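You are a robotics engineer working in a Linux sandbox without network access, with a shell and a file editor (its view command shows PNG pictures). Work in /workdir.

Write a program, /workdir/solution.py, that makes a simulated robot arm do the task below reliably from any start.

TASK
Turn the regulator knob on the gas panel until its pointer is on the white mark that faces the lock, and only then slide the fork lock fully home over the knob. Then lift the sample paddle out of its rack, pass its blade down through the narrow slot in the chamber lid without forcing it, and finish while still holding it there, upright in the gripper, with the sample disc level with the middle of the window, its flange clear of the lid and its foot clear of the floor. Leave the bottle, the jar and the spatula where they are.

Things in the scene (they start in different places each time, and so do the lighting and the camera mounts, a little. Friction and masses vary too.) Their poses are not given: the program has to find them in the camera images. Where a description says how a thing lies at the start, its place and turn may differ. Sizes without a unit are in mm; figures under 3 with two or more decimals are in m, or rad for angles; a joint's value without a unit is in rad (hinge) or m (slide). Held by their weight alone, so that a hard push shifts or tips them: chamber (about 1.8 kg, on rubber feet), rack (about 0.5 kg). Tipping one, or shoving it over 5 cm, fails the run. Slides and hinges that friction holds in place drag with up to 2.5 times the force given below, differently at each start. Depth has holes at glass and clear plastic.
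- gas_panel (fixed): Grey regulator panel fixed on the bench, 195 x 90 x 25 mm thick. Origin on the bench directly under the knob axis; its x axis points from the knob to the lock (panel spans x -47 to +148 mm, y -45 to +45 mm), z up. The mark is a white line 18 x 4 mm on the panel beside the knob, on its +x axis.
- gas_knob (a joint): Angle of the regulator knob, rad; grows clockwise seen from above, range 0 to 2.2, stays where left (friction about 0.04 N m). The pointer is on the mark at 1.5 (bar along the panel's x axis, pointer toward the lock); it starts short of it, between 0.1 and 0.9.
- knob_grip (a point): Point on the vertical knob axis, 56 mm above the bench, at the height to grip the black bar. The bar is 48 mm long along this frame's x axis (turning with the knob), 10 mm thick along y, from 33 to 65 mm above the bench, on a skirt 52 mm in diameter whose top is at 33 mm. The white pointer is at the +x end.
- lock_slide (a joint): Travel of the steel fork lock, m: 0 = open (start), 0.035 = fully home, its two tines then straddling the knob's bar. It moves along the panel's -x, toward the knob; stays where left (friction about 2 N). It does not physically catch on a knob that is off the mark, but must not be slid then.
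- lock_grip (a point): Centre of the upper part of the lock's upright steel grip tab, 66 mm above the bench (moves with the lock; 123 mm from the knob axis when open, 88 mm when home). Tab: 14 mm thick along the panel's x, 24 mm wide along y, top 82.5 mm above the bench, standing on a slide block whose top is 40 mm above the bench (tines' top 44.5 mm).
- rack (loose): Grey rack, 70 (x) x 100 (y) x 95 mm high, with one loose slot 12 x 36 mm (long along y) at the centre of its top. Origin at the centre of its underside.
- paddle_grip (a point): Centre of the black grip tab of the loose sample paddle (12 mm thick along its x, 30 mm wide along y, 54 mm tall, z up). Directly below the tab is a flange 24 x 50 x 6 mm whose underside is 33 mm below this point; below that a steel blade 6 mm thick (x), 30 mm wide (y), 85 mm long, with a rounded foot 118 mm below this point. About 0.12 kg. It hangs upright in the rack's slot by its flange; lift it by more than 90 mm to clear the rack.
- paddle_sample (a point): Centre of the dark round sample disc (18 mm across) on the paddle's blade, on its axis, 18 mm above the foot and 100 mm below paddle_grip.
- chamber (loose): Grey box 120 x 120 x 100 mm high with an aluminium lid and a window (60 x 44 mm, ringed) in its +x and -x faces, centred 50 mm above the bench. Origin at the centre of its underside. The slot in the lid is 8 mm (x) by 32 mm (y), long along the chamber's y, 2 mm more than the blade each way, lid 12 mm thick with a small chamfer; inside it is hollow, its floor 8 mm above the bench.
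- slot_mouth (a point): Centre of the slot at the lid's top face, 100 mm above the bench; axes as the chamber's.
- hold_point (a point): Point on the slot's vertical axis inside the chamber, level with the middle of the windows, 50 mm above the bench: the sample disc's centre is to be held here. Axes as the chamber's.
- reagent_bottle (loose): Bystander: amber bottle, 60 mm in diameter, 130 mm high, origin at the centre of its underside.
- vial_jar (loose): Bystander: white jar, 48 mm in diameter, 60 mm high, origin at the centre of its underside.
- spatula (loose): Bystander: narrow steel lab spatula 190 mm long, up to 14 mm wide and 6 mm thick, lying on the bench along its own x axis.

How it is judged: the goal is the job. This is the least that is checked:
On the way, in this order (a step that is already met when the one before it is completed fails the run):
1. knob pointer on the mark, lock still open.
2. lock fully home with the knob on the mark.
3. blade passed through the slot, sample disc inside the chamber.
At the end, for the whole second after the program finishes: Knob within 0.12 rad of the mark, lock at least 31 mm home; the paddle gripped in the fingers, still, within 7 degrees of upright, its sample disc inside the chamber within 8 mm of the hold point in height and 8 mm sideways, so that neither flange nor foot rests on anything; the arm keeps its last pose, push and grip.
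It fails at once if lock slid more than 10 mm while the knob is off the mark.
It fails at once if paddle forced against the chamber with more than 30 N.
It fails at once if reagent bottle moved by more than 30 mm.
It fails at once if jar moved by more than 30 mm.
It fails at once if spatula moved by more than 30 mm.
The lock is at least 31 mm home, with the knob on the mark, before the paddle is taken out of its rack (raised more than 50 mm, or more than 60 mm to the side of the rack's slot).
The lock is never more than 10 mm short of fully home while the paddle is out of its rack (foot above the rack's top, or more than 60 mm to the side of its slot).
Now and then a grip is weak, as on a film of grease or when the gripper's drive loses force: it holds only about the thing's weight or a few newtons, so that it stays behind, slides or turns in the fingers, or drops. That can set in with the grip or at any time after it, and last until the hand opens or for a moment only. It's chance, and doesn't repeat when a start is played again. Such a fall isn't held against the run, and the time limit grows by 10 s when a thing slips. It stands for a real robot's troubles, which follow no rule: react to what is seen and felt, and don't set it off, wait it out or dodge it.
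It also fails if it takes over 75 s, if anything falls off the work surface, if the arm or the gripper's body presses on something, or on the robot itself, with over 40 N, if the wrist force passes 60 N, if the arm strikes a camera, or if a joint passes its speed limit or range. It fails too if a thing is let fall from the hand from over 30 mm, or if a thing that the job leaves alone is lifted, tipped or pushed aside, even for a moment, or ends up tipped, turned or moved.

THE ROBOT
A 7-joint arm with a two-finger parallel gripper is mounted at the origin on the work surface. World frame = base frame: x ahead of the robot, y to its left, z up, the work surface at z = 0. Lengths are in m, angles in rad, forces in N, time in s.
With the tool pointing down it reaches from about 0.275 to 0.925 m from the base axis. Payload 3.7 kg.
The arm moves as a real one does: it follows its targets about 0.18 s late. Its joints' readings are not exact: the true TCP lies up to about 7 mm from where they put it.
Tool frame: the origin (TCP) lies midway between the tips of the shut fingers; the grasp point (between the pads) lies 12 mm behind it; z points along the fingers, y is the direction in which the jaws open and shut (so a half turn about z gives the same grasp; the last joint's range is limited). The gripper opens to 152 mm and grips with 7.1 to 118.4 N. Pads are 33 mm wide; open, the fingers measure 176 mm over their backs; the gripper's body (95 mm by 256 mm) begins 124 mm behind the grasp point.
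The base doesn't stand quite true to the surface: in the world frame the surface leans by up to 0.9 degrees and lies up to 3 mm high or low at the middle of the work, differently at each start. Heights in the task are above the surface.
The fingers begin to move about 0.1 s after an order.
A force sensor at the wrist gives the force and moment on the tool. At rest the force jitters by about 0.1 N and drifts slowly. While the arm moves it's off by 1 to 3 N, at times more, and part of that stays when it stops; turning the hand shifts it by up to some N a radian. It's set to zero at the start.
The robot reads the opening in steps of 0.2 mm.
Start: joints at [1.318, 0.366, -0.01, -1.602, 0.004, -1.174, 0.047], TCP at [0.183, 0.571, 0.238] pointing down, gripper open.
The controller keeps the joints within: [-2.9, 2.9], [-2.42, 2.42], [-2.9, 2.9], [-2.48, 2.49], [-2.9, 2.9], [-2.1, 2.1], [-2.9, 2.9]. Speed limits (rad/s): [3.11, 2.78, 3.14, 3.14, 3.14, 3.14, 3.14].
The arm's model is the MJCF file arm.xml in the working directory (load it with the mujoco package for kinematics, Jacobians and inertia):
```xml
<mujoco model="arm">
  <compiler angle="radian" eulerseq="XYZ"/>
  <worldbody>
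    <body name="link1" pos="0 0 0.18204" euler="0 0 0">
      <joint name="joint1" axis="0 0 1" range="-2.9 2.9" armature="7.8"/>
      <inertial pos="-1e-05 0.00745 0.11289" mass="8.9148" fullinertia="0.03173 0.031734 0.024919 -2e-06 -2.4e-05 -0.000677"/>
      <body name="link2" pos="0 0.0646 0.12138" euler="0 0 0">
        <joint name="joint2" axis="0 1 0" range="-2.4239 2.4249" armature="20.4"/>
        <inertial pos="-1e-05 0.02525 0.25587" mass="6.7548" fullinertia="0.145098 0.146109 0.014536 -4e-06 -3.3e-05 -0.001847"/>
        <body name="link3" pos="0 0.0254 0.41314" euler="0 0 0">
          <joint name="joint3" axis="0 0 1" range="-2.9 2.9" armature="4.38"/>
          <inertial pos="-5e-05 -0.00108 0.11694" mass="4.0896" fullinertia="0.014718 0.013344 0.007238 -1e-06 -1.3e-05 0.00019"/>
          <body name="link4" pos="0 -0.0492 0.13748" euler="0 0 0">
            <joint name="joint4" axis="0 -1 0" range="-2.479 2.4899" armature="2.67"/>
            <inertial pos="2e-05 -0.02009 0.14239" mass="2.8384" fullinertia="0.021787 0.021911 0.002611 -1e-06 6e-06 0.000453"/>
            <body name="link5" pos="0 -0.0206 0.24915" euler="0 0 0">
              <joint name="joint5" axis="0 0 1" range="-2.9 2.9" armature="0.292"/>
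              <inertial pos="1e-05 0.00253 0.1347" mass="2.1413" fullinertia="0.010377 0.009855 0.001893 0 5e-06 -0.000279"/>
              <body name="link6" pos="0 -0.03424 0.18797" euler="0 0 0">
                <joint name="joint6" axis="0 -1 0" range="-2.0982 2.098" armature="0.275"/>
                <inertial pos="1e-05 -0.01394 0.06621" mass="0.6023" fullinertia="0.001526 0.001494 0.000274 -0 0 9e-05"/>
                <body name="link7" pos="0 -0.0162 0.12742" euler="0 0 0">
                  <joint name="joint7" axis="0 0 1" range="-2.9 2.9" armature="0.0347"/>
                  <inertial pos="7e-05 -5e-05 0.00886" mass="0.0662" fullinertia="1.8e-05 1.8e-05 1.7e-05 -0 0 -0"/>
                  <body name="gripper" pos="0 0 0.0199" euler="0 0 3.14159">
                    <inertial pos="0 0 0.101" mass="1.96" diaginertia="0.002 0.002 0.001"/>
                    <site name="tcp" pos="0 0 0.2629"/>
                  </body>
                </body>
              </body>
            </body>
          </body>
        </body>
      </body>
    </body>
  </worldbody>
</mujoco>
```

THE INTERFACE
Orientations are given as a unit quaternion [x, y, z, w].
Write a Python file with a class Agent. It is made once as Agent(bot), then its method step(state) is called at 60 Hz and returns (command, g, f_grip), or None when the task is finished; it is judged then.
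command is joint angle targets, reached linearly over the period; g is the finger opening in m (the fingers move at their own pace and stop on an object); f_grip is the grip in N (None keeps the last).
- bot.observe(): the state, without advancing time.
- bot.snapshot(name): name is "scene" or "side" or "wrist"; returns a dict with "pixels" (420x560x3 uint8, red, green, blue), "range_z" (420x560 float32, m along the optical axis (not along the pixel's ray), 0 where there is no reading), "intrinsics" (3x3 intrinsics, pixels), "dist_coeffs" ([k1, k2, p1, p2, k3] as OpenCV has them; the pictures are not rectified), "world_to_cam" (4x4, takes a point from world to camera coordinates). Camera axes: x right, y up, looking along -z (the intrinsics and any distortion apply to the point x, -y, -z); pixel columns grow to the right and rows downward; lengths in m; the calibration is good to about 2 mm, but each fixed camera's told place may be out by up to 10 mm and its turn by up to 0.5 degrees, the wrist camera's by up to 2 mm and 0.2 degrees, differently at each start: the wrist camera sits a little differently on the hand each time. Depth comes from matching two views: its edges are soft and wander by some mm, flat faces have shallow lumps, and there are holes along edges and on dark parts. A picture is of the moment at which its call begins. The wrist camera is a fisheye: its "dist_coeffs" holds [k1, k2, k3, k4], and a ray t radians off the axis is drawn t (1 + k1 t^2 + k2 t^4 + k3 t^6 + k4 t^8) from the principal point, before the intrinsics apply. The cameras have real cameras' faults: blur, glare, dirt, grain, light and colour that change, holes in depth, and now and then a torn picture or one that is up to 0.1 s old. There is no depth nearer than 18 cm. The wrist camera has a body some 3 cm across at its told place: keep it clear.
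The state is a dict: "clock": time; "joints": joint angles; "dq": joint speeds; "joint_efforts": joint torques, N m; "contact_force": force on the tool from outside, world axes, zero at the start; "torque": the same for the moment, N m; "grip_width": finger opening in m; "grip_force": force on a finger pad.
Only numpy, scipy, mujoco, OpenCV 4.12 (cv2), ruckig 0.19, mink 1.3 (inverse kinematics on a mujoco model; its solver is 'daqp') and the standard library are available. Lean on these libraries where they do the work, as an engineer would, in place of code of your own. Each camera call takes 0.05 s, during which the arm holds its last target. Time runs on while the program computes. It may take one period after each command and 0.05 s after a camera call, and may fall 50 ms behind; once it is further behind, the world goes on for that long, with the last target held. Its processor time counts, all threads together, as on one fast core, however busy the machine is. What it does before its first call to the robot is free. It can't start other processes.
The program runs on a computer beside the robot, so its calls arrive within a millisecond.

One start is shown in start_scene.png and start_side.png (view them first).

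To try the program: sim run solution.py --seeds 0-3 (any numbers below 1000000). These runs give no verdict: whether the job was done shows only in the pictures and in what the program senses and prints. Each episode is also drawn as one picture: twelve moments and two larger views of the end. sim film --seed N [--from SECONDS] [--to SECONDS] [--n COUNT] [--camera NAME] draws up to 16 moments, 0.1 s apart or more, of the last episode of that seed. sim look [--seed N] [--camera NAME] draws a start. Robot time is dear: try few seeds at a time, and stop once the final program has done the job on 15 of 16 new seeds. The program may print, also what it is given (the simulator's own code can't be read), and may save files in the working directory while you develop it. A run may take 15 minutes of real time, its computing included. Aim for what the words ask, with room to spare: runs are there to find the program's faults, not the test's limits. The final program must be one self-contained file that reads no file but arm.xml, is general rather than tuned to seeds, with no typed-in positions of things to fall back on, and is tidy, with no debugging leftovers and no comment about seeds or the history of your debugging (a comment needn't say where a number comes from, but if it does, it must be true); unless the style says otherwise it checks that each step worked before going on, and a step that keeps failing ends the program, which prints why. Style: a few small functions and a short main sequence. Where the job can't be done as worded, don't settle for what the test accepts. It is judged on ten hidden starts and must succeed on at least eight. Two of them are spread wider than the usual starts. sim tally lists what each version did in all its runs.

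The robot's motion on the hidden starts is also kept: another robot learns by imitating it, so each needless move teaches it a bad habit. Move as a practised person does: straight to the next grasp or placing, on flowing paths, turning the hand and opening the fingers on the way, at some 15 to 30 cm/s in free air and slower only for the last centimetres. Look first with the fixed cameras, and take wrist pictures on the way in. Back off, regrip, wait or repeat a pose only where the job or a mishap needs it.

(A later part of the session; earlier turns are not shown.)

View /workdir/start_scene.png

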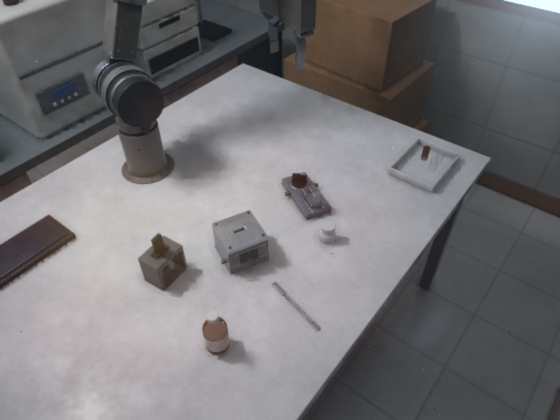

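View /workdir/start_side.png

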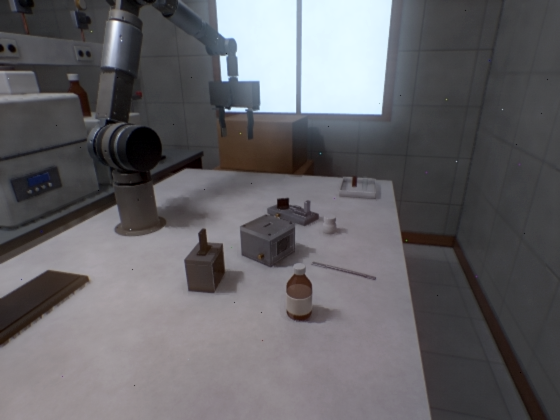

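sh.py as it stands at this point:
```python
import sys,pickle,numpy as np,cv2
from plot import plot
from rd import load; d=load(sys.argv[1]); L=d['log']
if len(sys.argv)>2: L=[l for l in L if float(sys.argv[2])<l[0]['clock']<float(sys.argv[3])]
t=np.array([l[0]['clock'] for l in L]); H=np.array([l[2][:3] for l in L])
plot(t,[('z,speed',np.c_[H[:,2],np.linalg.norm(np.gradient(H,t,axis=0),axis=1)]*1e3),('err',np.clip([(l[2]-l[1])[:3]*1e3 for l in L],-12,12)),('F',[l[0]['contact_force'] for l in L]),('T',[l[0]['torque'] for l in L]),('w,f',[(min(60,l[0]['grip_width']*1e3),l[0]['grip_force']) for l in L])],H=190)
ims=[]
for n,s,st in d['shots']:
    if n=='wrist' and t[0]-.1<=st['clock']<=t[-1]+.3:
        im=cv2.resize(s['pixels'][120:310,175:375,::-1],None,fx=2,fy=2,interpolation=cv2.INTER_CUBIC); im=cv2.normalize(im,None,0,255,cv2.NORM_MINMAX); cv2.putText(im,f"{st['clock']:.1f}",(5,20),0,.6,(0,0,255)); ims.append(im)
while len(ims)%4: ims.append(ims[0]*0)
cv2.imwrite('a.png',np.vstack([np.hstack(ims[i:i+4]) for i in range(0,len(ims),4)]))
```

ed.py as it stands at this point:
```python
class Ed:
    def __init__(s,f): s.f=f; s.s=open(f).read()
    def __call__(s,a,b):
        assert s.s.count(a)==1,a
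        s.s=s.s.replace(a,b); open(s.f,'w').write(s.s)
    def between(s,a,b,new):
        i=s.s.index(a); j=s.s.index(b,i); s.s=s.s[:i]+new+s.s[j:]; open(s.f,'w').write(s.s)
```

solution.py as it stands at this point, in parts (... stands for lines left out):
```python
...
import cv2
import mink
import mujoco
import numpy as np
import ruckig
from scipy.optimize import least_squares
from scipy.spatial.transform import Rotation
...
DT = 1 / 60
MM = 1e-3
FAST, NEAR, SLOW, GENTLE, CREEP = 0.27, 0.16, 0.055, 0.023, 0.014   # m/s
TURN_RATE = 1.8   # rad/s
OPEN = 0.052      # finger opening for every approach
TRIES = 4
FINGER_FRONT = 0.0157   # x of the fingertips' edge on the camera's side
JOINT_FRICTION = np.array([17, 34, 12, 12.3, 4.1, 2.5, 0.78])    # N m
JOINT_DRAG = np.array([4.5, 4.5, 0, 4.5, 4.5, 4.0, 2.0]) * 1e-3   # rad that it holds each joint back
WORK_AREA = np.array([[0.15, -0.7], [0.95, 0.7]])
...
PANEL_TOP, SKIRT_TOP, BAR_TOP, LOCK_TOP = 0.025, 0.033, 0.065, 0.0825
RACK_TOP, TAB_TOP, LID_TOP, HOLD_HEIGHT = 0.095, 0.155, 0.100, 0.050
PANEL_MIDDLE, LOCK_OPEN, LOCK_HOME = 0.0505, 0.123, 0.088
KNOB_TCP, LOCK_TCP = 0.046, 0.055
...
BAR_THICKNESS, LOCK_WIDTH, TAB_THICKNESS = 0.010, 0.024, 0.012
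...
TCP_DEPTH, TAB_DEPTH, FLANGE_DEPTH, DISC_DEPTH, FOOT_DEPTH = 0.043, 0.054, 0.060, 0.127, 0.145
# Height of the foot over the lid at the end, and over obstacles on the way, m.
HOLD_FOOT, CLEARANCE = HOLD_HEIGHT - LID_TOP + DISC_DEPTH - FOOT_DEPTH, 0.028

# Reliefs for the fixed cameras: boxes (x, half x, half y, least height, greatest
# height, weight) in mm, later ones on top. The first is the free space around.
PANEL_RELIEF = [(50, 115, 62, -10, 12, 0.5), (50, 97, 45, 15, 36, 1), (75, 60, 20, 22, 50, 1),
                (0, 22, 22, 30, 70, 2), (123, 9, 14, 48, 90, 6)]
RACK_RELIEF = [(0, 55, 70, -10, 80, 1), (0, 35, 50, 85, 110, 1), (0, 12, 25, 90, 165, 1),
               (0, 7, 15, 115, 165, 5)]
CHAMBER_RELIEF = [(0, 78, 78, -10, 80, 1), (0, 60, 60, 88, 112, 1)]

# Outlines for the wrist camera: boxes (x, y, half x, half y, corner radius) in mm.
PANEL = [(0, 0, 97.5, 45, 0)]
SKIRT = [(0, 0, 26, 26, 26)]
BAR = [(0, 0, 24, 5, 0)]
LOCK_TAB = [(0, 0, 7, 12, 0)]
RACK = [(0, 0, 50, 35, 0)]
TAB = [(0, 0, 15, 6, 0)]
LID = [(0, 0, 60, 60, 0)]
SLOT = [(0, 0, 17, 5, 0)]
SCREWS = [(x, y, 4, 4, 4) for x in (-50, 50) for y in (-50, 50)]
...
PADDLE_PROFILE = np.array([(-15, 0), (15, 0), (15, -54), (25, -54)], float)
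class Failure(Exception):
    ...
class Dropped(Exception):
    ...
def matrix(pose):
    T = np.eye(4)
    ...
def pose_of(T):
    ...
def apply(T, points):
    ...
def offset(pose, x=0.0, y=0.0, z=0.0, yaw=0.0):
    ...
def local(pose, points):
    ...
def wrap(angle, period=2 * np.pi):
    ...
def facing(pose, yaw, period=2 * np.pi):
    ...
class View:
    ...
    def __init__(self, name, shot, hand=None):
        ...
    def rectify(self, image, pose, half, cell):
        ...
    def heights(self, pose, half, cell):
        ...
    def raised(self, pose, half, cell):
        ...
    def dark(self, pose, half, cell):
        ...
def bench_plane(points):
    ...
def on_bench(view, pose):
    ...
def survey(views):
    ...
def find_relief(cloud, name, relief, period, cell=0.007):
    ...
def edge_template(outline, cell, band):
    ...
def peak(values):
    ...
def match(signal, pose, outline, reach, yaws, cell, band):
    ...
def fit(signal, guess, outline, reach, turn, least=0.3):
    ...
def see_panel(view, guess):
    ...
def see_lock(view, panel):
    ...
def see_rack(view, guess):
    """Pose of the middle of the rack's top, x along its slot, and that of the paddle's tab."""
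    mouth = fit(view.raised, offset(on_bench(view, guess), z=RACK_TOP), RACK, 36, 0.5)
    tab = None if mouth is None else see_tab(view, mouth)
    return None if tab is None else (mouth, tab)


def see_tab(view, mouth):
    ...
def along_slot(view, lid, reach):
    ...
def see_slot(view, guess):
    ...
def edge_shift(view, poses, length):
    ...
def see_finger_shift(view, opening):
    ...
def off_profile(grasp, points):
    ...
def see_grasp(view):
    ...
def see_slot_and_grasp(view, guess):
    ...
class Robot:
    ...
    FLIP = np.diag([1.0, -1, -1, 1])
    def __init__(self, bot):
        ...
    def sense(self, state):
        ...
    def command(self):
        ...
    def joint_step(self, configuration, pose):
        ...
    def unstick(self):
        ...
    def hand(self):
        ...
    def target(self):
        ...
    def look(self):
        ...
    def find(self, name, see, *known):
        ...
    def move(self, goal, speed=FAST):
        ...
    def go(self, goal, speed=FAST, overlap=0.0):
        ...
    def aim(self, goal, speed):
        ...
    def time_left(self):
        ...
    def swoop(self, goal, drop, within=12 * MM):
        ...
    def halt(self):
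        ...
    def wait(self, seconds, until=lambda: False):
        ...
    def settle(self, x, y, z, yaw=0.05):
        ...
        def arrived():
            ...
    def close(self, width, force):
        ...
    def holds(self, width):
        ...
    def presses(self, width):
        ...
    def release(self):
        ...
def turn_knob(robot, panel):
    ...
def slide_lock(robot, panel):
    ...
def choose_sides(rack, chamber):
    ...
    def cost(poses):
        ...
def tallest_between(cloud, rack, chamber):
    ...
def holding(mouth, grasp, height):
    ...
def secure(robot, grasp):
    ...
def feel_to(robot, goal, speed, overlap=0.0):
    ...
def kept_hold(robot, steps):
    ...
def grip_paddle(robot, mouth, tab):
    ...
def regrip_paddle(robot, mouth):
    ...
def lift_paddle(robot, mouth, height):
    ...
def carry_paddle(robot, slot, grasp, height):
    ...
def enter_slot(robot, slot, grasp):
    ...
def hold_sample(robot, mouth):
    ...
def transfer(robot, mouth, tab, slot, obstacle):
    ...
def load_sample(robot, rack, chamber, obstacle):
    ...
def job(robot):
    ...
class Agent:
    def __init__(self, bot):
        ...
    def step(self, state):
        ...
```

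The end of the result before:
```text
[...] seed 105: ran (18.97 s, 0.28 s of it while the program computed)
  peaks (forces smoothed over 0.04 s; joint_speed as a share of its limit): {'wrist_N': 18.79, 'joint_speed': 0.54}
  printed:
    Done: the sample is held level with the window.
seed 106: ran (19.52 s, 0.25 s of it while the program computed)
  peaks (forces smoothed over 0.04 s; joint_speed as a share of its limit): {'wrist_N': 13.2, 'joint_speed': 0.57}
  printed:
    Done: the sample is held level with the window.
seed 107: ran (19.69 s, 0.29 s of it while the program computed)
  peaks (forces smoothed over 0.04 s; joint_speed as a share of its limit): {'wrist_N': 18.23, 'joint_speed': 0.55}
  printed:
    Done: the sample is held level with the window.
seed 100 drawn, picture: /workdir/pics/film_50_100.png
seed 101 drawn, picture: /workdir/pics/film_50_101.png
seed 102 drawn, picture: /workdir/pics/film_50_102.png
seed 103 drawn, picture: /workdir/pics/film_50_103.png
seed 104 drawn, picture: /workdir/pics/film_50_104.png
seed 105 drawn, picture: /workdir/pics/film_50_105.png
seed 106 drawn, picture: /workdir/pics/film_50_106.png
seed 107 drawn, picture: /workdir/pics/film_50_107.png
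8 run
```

```bash
cd /workdir; sim run solution.py --seeds 108-115 | grep -v 'drawn\|printed:'; cat solution.py dbg.py > dev.py; rm data/r_*; sim run dev.py --seeds 102 | head -22; python sh.py $(ls data/r_* | grep -o '[0-9]\+'); python - <<'E'
import cv2,glob,numpy as np
T=[]
for s in range(100,116):
    im=cv2.imread(sorted(glob.glob(f'pics/film_*_{s}.png'))[0]); b=im[675:]
    t=np.hstack([cv2.resize(b[140:320,220:380],(240,270)),cv2.resize(b[110:400,770:1050],(260,270))]); t=(255*(t/255)**.7).astype(np.uint8); cv2.putText(t,str(s),(5,20),0,.6,(0,0,255),2); T.append(t)
cv2.imwrite('a.png',np.vstack([np.hstack(T[i:i+4]) for i in range(0,16,4)]))
E
```

View /workdir/a.png

View /workdir/b.png

```text
seed 108: ran (19.05 s, 0.25 s of it while the program computed)
  peaks (forces smoothed over 0.04 s; joint_speed as a share of its limit): {'wrist_N': 26.75, 'joint_speed': 0.56}
    Done: the sample is held level with the window.
seed 109: ran (22.98 s, 0.28 s of it while the program computed)
  peaks (forces smoothed over 0.04 s; joint_speed as a share of its limit): {'wrist_N': 28.05, 'joint_speed': 0.51}
    The paddle has slipped; gripping it again.
    Done: the sample is held level with the window.
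seed 110: ran (20.62 s, 0.28 s of it while the program computed)
  peaks (forces smoothed over 0.04 s; joint_speed as a share of its limit): {'wrist_N': 21.45, 'joint_speed': 0.47}
    Done: the sample is held level with the window.
seed 111: ran (21.24 s, 0.28 s of it while the program computed)
  peaks (forces smoothed over 0.04 s; joint_speed as a share of its limit): {'wrist_N': 23.9, 'joint_speed': 0.56}
    Done: the sample is held level with the window.
seed 112: ran (20.09 s, 0.26 s of it while the program computed)
  peaks (forces smoothed over 0.04 s; joint_speed as a share of its limit): {'wrist_N': 12.4, 'joint_speed': 0.55}
    Done: the sample is held level with the window.
seed 113: ran (19.53 s, 0.3 s of it while the program computed)
  peaks (forces smoothed over 0.04 s; joint_speed as a share of its limit): {'wrist_N': 25.71, 'joint_speed': 0.46}
    Done: the sample is held level with the window.
seed 114: ran (19.53 s, 0.28 s of it while the program computed)
  peaks (forces smoothed over 0.04 s; joint_speed as a share of its limit): {'wrist_N': 10.38, 'joint_speed': 0.51}
    Done: the sample is held level with the window.
seed 115: ran (19.96 s, 0.26 s of it while the program computed)
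  peaks (forces smoothed over 0.04 s; joint_speed as a share of its limit): {'wrist_N': 16.89, 'joint_speed': 0.5}
    Done: the sample is held level with the window.
8 run
seed 102: ran (18.87 s, 0.33 s of it while the program computed)
  peaks (forces smoothed over 0.04 s; joint_speed as a share of its limit): {'wrist_N': 30.57, 'joint_speed': 0.55}
  printed:
    [0.05] key 45992
    [0.05] tallest_between 0.1064
    [2.27] see_panel [362.1 248.5  -7.4   2. ] | 0.9783
    [2.92] see_panel [361.9 248.3  -6.6   1.9] | 0.9938
    [5.05] see_panel [361.9 248.8  -6.4   1.9] | 0.0062
    [7.93] see_lock 0.0885
    [9.60] see_tab [475.4  82.3 145.5 -99.9]
    [10.33] see_tab [475.6  81.6 145.5 -98.7]
    [12.00] see_grasp G[-1.1 43.9 -0. ]
    [13.42] see_slot [ 451.4 -254.5   87.1  -86.5]
    [13.42] see_grasp G[-1.  43.9 -0. ]
    [13.77] see_slot [ 451.5 -253.5   87.1  -86.5]
    [13.77] see_grasp G[-0.8 44.  -0. ]
    [16.55] see_grasp G[-1.4 43.9 -0. ]
    [17.52] see_grasp G[-1.1 44.  -0. ]
    [17.52] Done: the sample is held level with the window.
seed 102 drawn, picture: /workdir/pics/film_59_102.png
1 run
```

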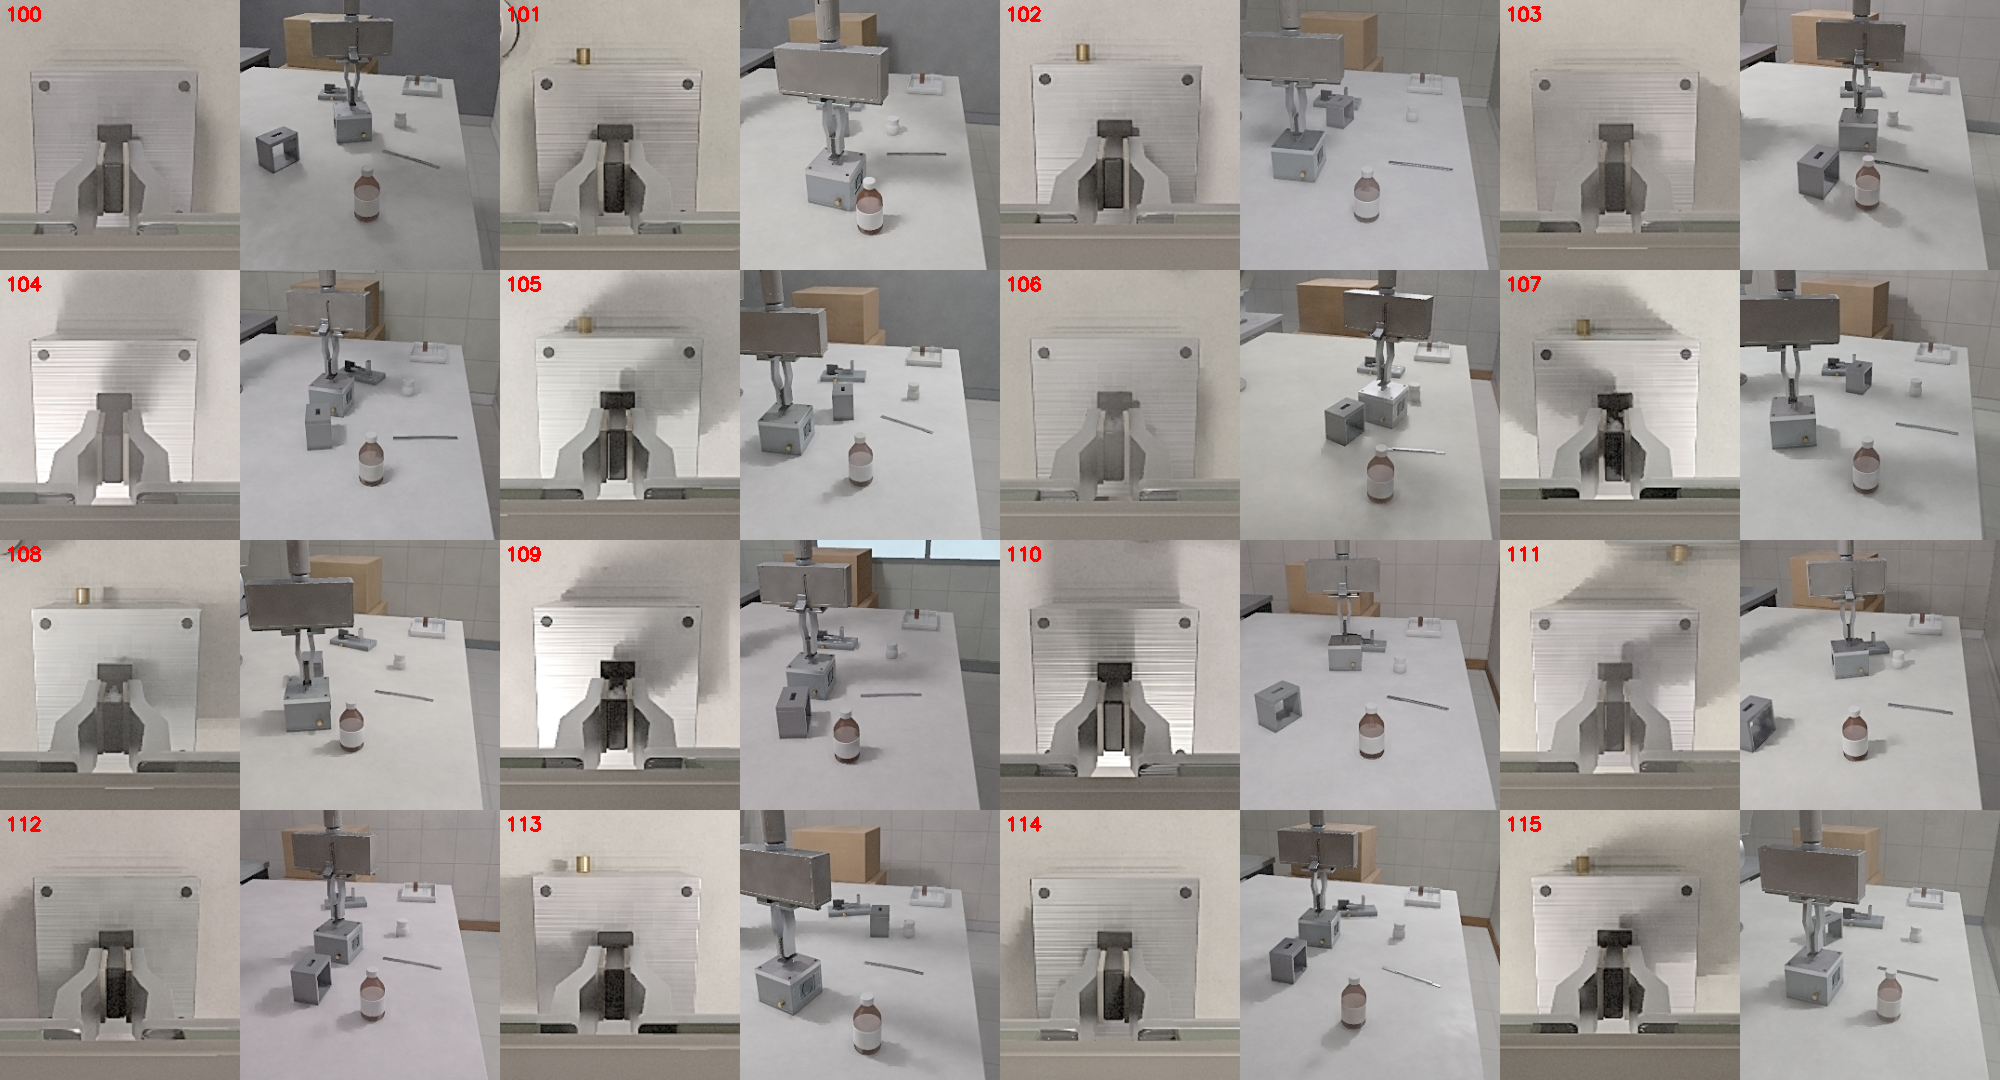

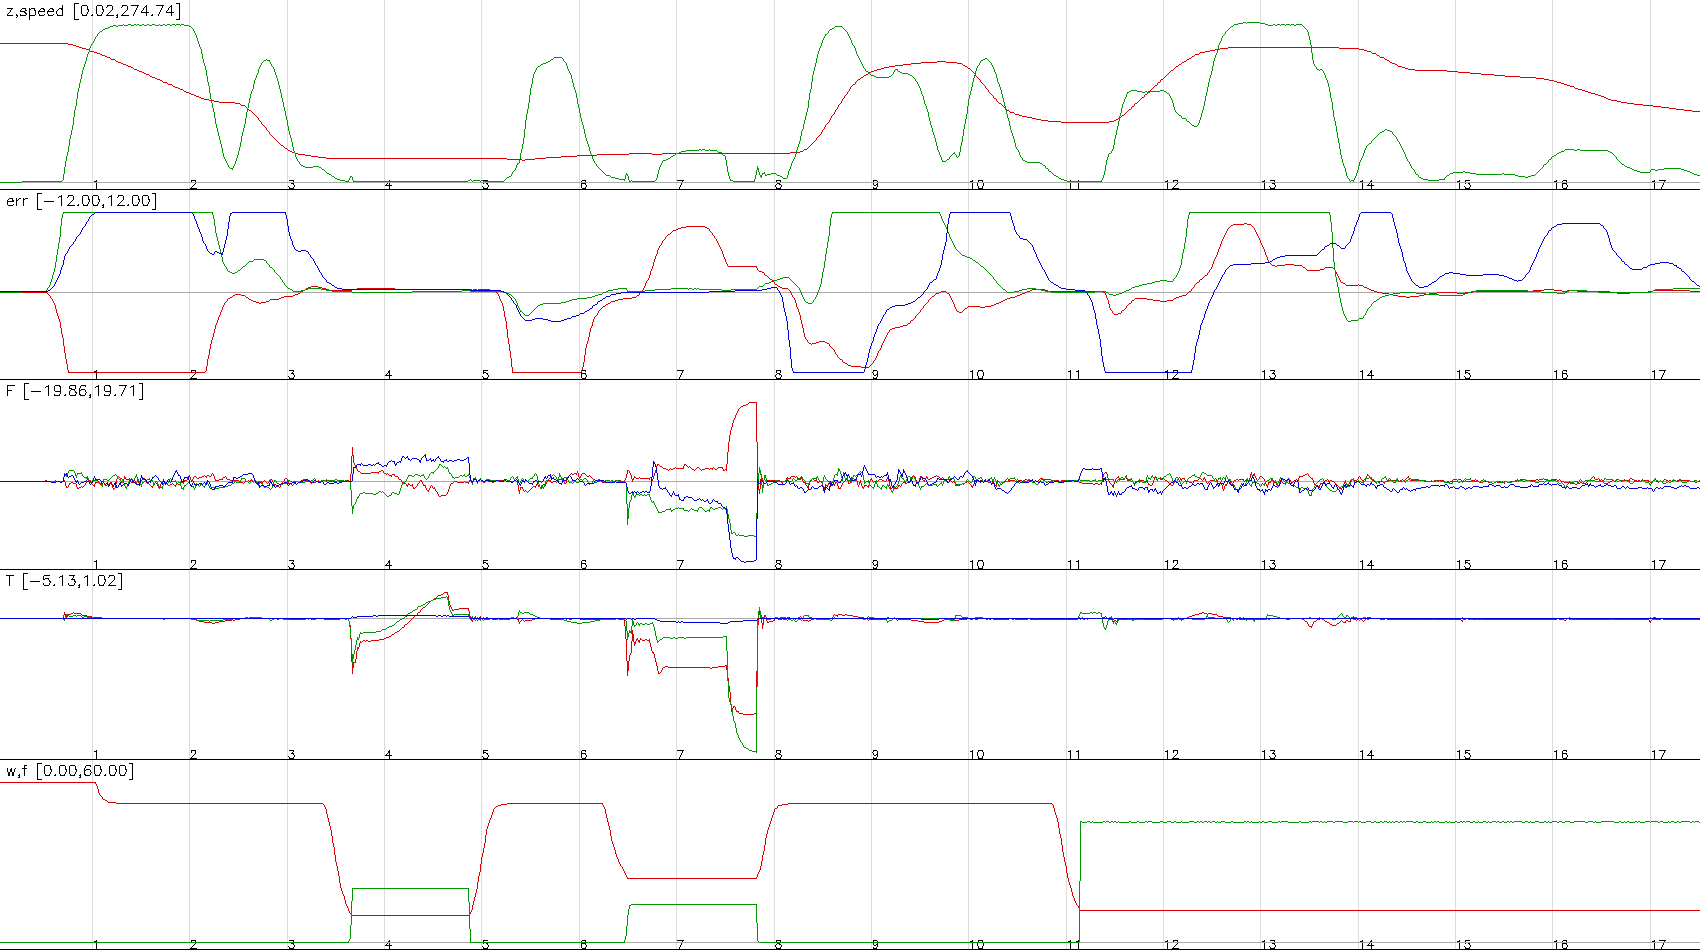

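```bash
cd /workdir; cat > t13.py <<'E'
from solution import *
import pickle
rng=np.random.default_rng(0); bad=n=0
R=[(PANEL_RELIEF,2*np.pi),(RACK_RELIEF,np.pi),(CHAMBER_RELIEF,np.pi/2)]
for i in range(8):
    d=pickle.load(open(f'data/cap{i}.pkl','rb')); c=survey([View(k,d[k][1]) for k in('scene','side')]); ref=[find_relief(c,'',*r) for r in R]
    for a in(-.55,-.3,.3,.55):
        T=matrix(np.r_[.52,rng.uniform(-.08,.08),0,a,0,0])@matrix(np.r_[-.5,0,0,0,0,0]); p=apply(T,c); p=p[((p[:,:2]>WORK_AREA[0])&(p[:,:2]<WORK_AREA[1])).all(1)]
        for r,q in zip(R,ref):
            f=find_relief(p,'',*r); e=np.linalg.norm(f[:3]-apply(T,q[:3])); y=abs(wrap(f[3]-q[3]-a,r[1])); n+=1
            if e>.025 or y>.3: bad+=1; print(i,a,len(r[0]),apply(T,q[:3]).round(2),round(e,3),round(y,2))
print(bad,'of',n)
E
python t13.py; sim tally; mkdir -p scratch; for f in *.py a.png b.png c.png o.txt data; do [ $f = solution.py ] || mv $f scratch/; done; rm -rf __pycache__; ls; grep -n -i 'seed\|pickle\|debug' solution.py
```

```text
0 -0.3 4 [0.6  0.08 0.  ] 0.002 0.3
1 -0.55 4 [0.59 0.13 0.  ] 0.005 0.32
2 -0.55 4 [ 0.57 -0.02  0.  ] 0.0 1.02
2 -0.3 4 [0.57 0.06 0.  ] 0.003 0.4
2 0.3 4 [0.57 0.07 0.  ] 0.006 0.3
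2 0.55 4 [ 0.56 -0.05  0.  ] 0.005 0.55
3 -0.3 4 [ 0.5  -0.12  0.  ] 0.002 0.3
4 -0.3 4 [ 0.63 -0.02  0.  ] 0.002 0.3
5 -0.55 4 [ 0.35 -0.15  0.  ] 0.007 0.32
5 -0.3 4 [ 0.38 -0.17  0.  ] 0.005 0.4
5 0.3 4 [ 0.47 -0.15  0.  ] 0.004 0.3
11 of 96
version 1, cap.py: 8 runs, on seeds 0-7; peak wrist force 0 N, highest fall 0 mm, largest shift of a thing to be left alone 0 mm
version 2, cap2.py: 6 runs, on seeds 0-5; peak wrist force 3 N, highest fall 0 mm, largest shift of a thing to be left alone 0 mm
version 3, dev.py: 4 runs, on seeds 0-3; peak wrist force 39 N, highest fall 0 mm, largest shift of a thing to be left alone 0 mm
version 4, dev.py: 4 runs, on seeds 0-3; peak wrist force 61 N, highest fall 0 mm, largest shift of a thing to be left alone 0 mm
version 5, dev.py: 4 runs, on seeds 0-3; peak wrist force 69 N, highest fall 0 mm, largest shift of a thing to be left alone 0 mm
version 6, dev.py: 12 runs, on seeds 2-13; peak wrist force 30 N, highest fall 0 mm, largest shift of a thing to be left alone 0 mm
version 7, fault_test.py: 2 runs, on seeds 4-5; peak wrist force 32 N, highest fall 16 mm, largest shift of a thing to be left alone 0 mm
version 8, fault_test.py: 1 runs, on seeds 4; peak wrist force 27 N, highest fall 18 mm, largest shift of a thing to be left alone 0 mm
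version 9, fault_test2.py: 1 runs, on seeds 5; peak wrist force 20 N, highest fall 25 mm, largest shift of a thing to be left alone 0 mm
version 10, solution.py as it stands: 16 runs, on seeds 100-115; peak wrist force 32 N, highest fall 0 mm, largest shift of a thing to be left alone 0 mm
version 11, dev.py: 1 runs, on seeds 102; peak wrist force 31 N, highest fall 0 mm, largest shift of a thing to be left alone 0 mm
arm.xml
pics
scratch
solution.py
start_scene.png
start_side.png
```

```bash
cd /workdir/scratch; cp ../arm.xml .; cat > t14.py <<'E'
import sys; sys.path.insert(0,'..'); sys.dont_write_bytecode=True
from solution import *
import pickle,time
truth=np.radians([3.8,-8.1,-19,6.7,6.9,-15.7]); C=[]; rng=np.random.default_rng(0)
for i in range(6):
  for j in(0,1):
    d=pickle.load(open(f'data/cap{i}.pkl','rb')); c=survey([View(k,d[k][j]) for k in('scene','side')]); ref=find_relief(c,'',RACK_RELIEF,np.pi)
    for a in(-.55,-.3,0,.3,.55):
        T=matrix(np.r_[.52+rng.uniform(0,.007),rng.uniform(-.08,.08),0,a,0,0])@matrix(np.r_[-.5,0,0,0,0,0]); p=apply(T,c); C.append((p[((p[:,:2]>WORK_AREA[0])&(p[:,:2]<WORK_AREA[1])).all(1)],truth[i]+a,apply(T,ref[:3])))
for R in [RACK_RELIEF,
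  [(0,55,70,-10,80,1),(0,36,51,85,110,1),(0,20,25,85,165,1),(0,7.5,15,115,165,1)],
  [(0,55,70,-10,80,1),(0,37,52,80,110,1),(0,22,26,80,165,1)],
  [(0,55,70,-10,80,1),(0,38,53,80,110,1),(0,22,26,80,165,1),(0,6,6,115,165,3)],
  [(0,55,70,-10,80,2),(0,38,53,80,110,1),(0,22,26,80,165,1)]]:
    r=[find_relief(p,'',R,np.pi) for p,_,_ in C]; e=np.array([abs(wrap(f[3]-c[1],np.pi)) for f,c in zip(r,C)]); print(e.mean().round(3),np.sort(e)[-4:].round(2),max(np.linalg.norm(f[:3]-c[2]) for f,c in zip(r,C)).round(3))
import glob
for f in sorted(glob.glob('data/w_*')):
    d=pickle.load(open(f,'rb')); v=View('wrist',d['shots'][4][1]); x,y,a=d['coarse'][1]; o=[]
    for da in(0,.7,-1.2):
        t=time.time(); m=fit(v.raised,offset(on_bench(v,np.r_[x,y,0,a+np.pi/2+da,0,0]),z=RACK_TOP),RACK,36,np.pi/2); o.append((round(np.degrees(m[3])%180,1).item(),round(time.time()-t,3)))
    print(o)
E
OMP_NUM_THREADS=1 python t14.py
```

```text
0.114 [0.28 0.33 0.33 0.57] 0.013
0.075 [0.17 0.21 0.25 0.25] 0.013
0.077 [0.22 0.25 0.25 0.28] 0.013
0.069 [0.16 0.17 0.25 0.26] 0.012
0.065 [0.15 0.16 0.16 0.25] 0.013
[(96.8, 0.069), (96.7, 0.066), (96.6, 0.07)]
[(93.8, 0.061), (93.7, 0.074), (93.7, 0.074)]
[(74.4, 0.081), (74.4, 0.082), (74.4, 0.081)]
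[(97.5, 0.056), (97.6, 0.064), (97.3, 0.076)]
[(81.8, 0.073), (81.8, 0.073), (81.7, 0.072)]
[(70.7, 0.082), (70.7, 0.08), (70.9, 0.08)]
```

```bash
cd /workdir; python -B - <<'E'
import sys; sys.path.insert(0,'scratch')
from ed import Ed
r=Ed('solution.py')
r.between("RACK_RELIEF =","CHAMBER_RELIEF =",'''RACK_RELIEF = [(0, 55, 70, -10, 80, 1), (0, 38, 53, 80, 110, 1), (0, 22, 26, 80, 165, 1),
               (0, 6, 6, 115, 165, 3)]
''')
r("RACK, 36, 0.5)","RACK, 36, 1.0)")
E
(cd scratch; PYTHONPATH=.. python -B t13.py); for s in 200-207 208-215; do sim run solution.py --seeds $s | grep -v 'drawn\|printed:'; done; sim tally | tail -1; python - <<'E'
import cv2,glob,numpy as np
T=[]
for s in range(200,216):
    im=cv2.imread(sorted(glob.glob(f'pics/film_*_{s}.png'))[0]); b=im[675:]
    t=np.hstack([cv2.resize(b[140:320,220:380],(240,270)),cv2.resize(b[110:400,770:1050],(260,270))]); t=(255*(t/255)**.7).astype(np.uint8); cv2.putText(t,str(s),(5,20),0,.6,(0,0,255),2); T.append(t)
cv2.imwrite('scratch/a.png',np.vstack([np.hstack(T[i:i+4]) for i in range(0,16,4)]))
E
```

View /workdir/scratch/a.png

```text
seed 200: ran (19.47 s, 0.3 s of it while the program computed)
  peaks (forces smoothed over 0.04 s; joint_speed as a share of its limit): {'wrist_N': 30.3, 'joint_speed': 0.57}
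    Done: the sample is held level with the window.
seed 201: ran (19.28 s, 0.27 s of it while the program computed)
  peaks (forces smoothed over 0.04 s; joint_speed as a share of its limit): {'wrist_N': 25.02, 'joint_speed': 0.57}
    Done: the sample is held level with the window.
seed 202: ran (19.06 s, 0.31 s of it while the program computed)
  peaks (forces smoothed over 0.04 s; joint_speed as a share of its limit): {'wrist_N': 17.01, 'joint_speed': 0.56}
    Done: the sample is held level with the window.
seed 203: ran (20.47 s, 0.25 s of it while the program computed)
  peaks (forces smoothed over 0.04 s; joint_speed as a share of its limit): {'wrist_N': 13.96, 'joint_speed': 0.55}
    Done: the sample is held level with the window.
seed 204: ran (19.79 s, 0.44 s of it while the program computed)
  peaks (forces smoothed over 0.04 s; joint_speed as a share of its limit): {'wrist_N': 23.31, 'joint_speed': 0.53}
    Done: the sample is held level with the window.
seed 205: ran (20.17 s, 0.42 s of it while the program computed)
  peaks (forces smoothed over 0.04 s; joint_speed as a share of its limit): {'wrist_N': 26.09, 'joint_speed': 0.57}
    Done: the sample is held level with the window.
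seed 206: ran (21.1 s, 0.27 s of it while the program computed)
  peaks (forces smoothed over 0.04 s; joint_speed as a share of its limit): {'wrist_N': 14.5, 'joint_speed': 0.55}
    The paddle has slipped; gripping it again.
    Done: the sample is held level with the window.
seed 207: ran (19.45 s, 0.27 s of it while the program computed)
  peaks (forces smoothed over 0.04 s; joint_speed as a share of its limit): {'wrist_N': 21.87, 'joint_speed': 0.57}
    Done: the sample is held level with the window.
8 run
seed 208: ran (18.77 s, 0.32 s of it while the program computed)
  peaks (forces smoothed over 0.04 s; joint_speed as a share of its limit): {'wrist_N': 25.4, 'joint_speed': 0.54}
    Done: the sample is held level with the window.
seed 209: ran (22.24 s, 0.28 s of it while the program computed)
  peaks (forces smoothed over 0.04 s; joint_speed as a share of its limit): {'wrist_N': 14.06, 'joint_speed': 0.53}
    The paddle has slipped; gripping it again.
    Done: the sample is held level with the window.
seed 210: ran (19.31 s, 0.31 s of it while the program computed)
  peaks (forces smoothed over 0.04 s; joint_speed as a share of its limit): {'wrist_N': 27.4, 'joint_speed': 0.57}
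    Done: the sample is held level with the window.
seed 211: ran (18.8 s, 0.32 s of it while the program computed)
  peaks (forces smoothed over 0.04 s; joint_speed as a share of its limit): {'wrist_N': 11.66, 'joint_speed': 0.46}
    Done: the sample is held level with the window.
seed 212: ran (19.24 s, 0.31 s of it while the program computed)
  peaks (forces smoothed over 0.04 s; joint_speed as a share of its limit): {'wrist_N': 13.4, 'joint_speed': 0.52}
    Done: the sample is held level with the window.
seed 213: ran (19.85 s, 0.27 s of it while the program computed)
  peaks (forces smoothed over 0.04 s; joint_speed as a share of its limit): {'wrist_N': 25.42, 'joint_speed': 0.57}
    Done: the sample is held level with the window.
seed 214: ran (19.19 s, 0.29 s of it while the program computed)
  peaks (forces smoothed over 0.04 s; joint_speed as a share of its limit): {'wrist_N': 13.85, 'joint_speed': 0.47}
    Done: the sample is held level with the window.
seed 215: ran (21.22 s, 0.47 s of it while the program computed)
  peaks (forces smoothed over 0.04 s; joint_speed as a share of its limit): {'wrist_N': 11.44, 'joint_speed': 0.57}
    Done: the sample is held level with the window.
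8 run
version 12, solution.py as it stands: 16 runs, on seeds 200-215; peak wrist force 30 N, highest fall 0 mm, largest shift of a thing to be left alone 0 mm
Traceback (most recent call last):
  File "/workdir/scratch/t13.py", line 1, in <module>
    from solution import *
  File "/workdir/solution.py", line 7, in <module>
    import cv2
ModuleNotFoundError: No module named 'cv2'
```

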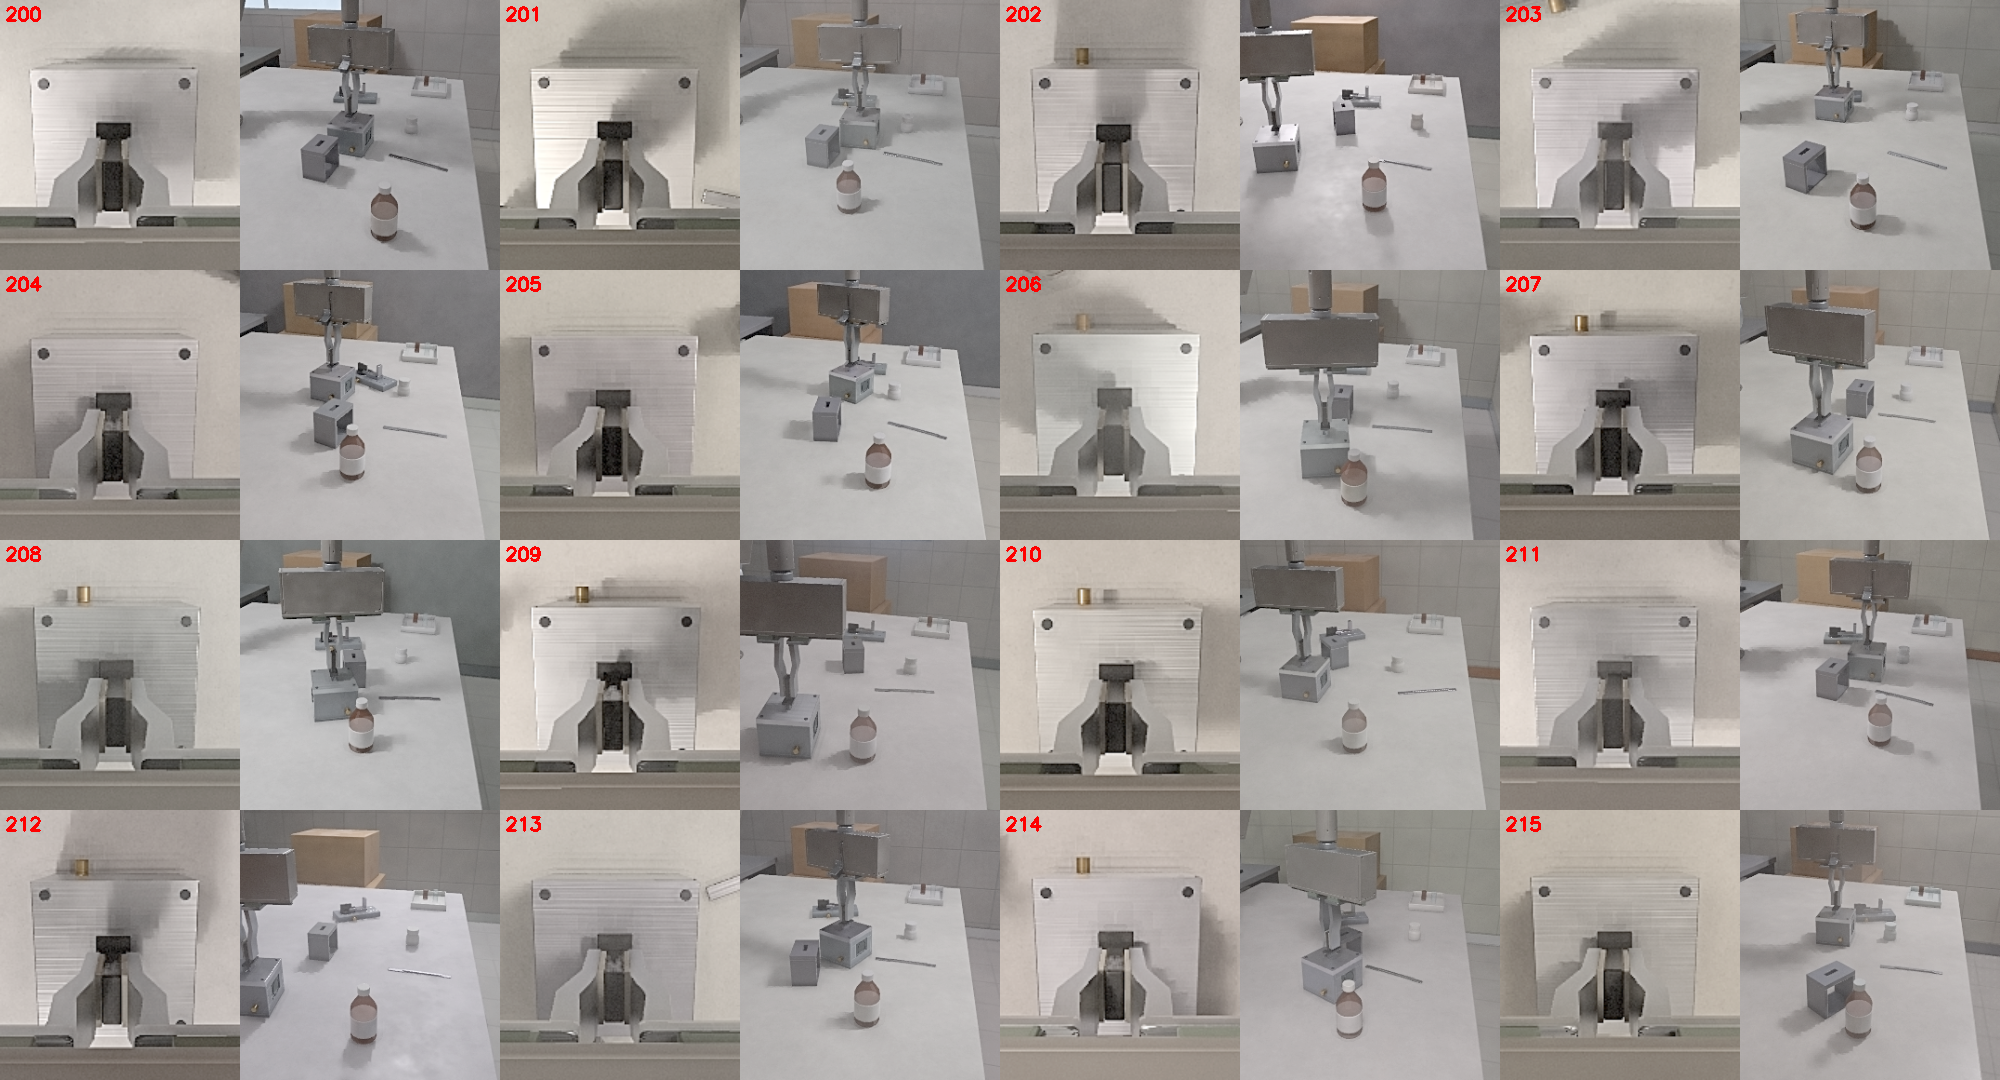

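```bash
cd /workdir/scratch; PYTHONPATH=..:$PYTHONPATH python -B t13.py; ls ..
```

```text
0 of 96
arm.xml
pics
scratch
solution.py
start_scene.png
start_side.png
```

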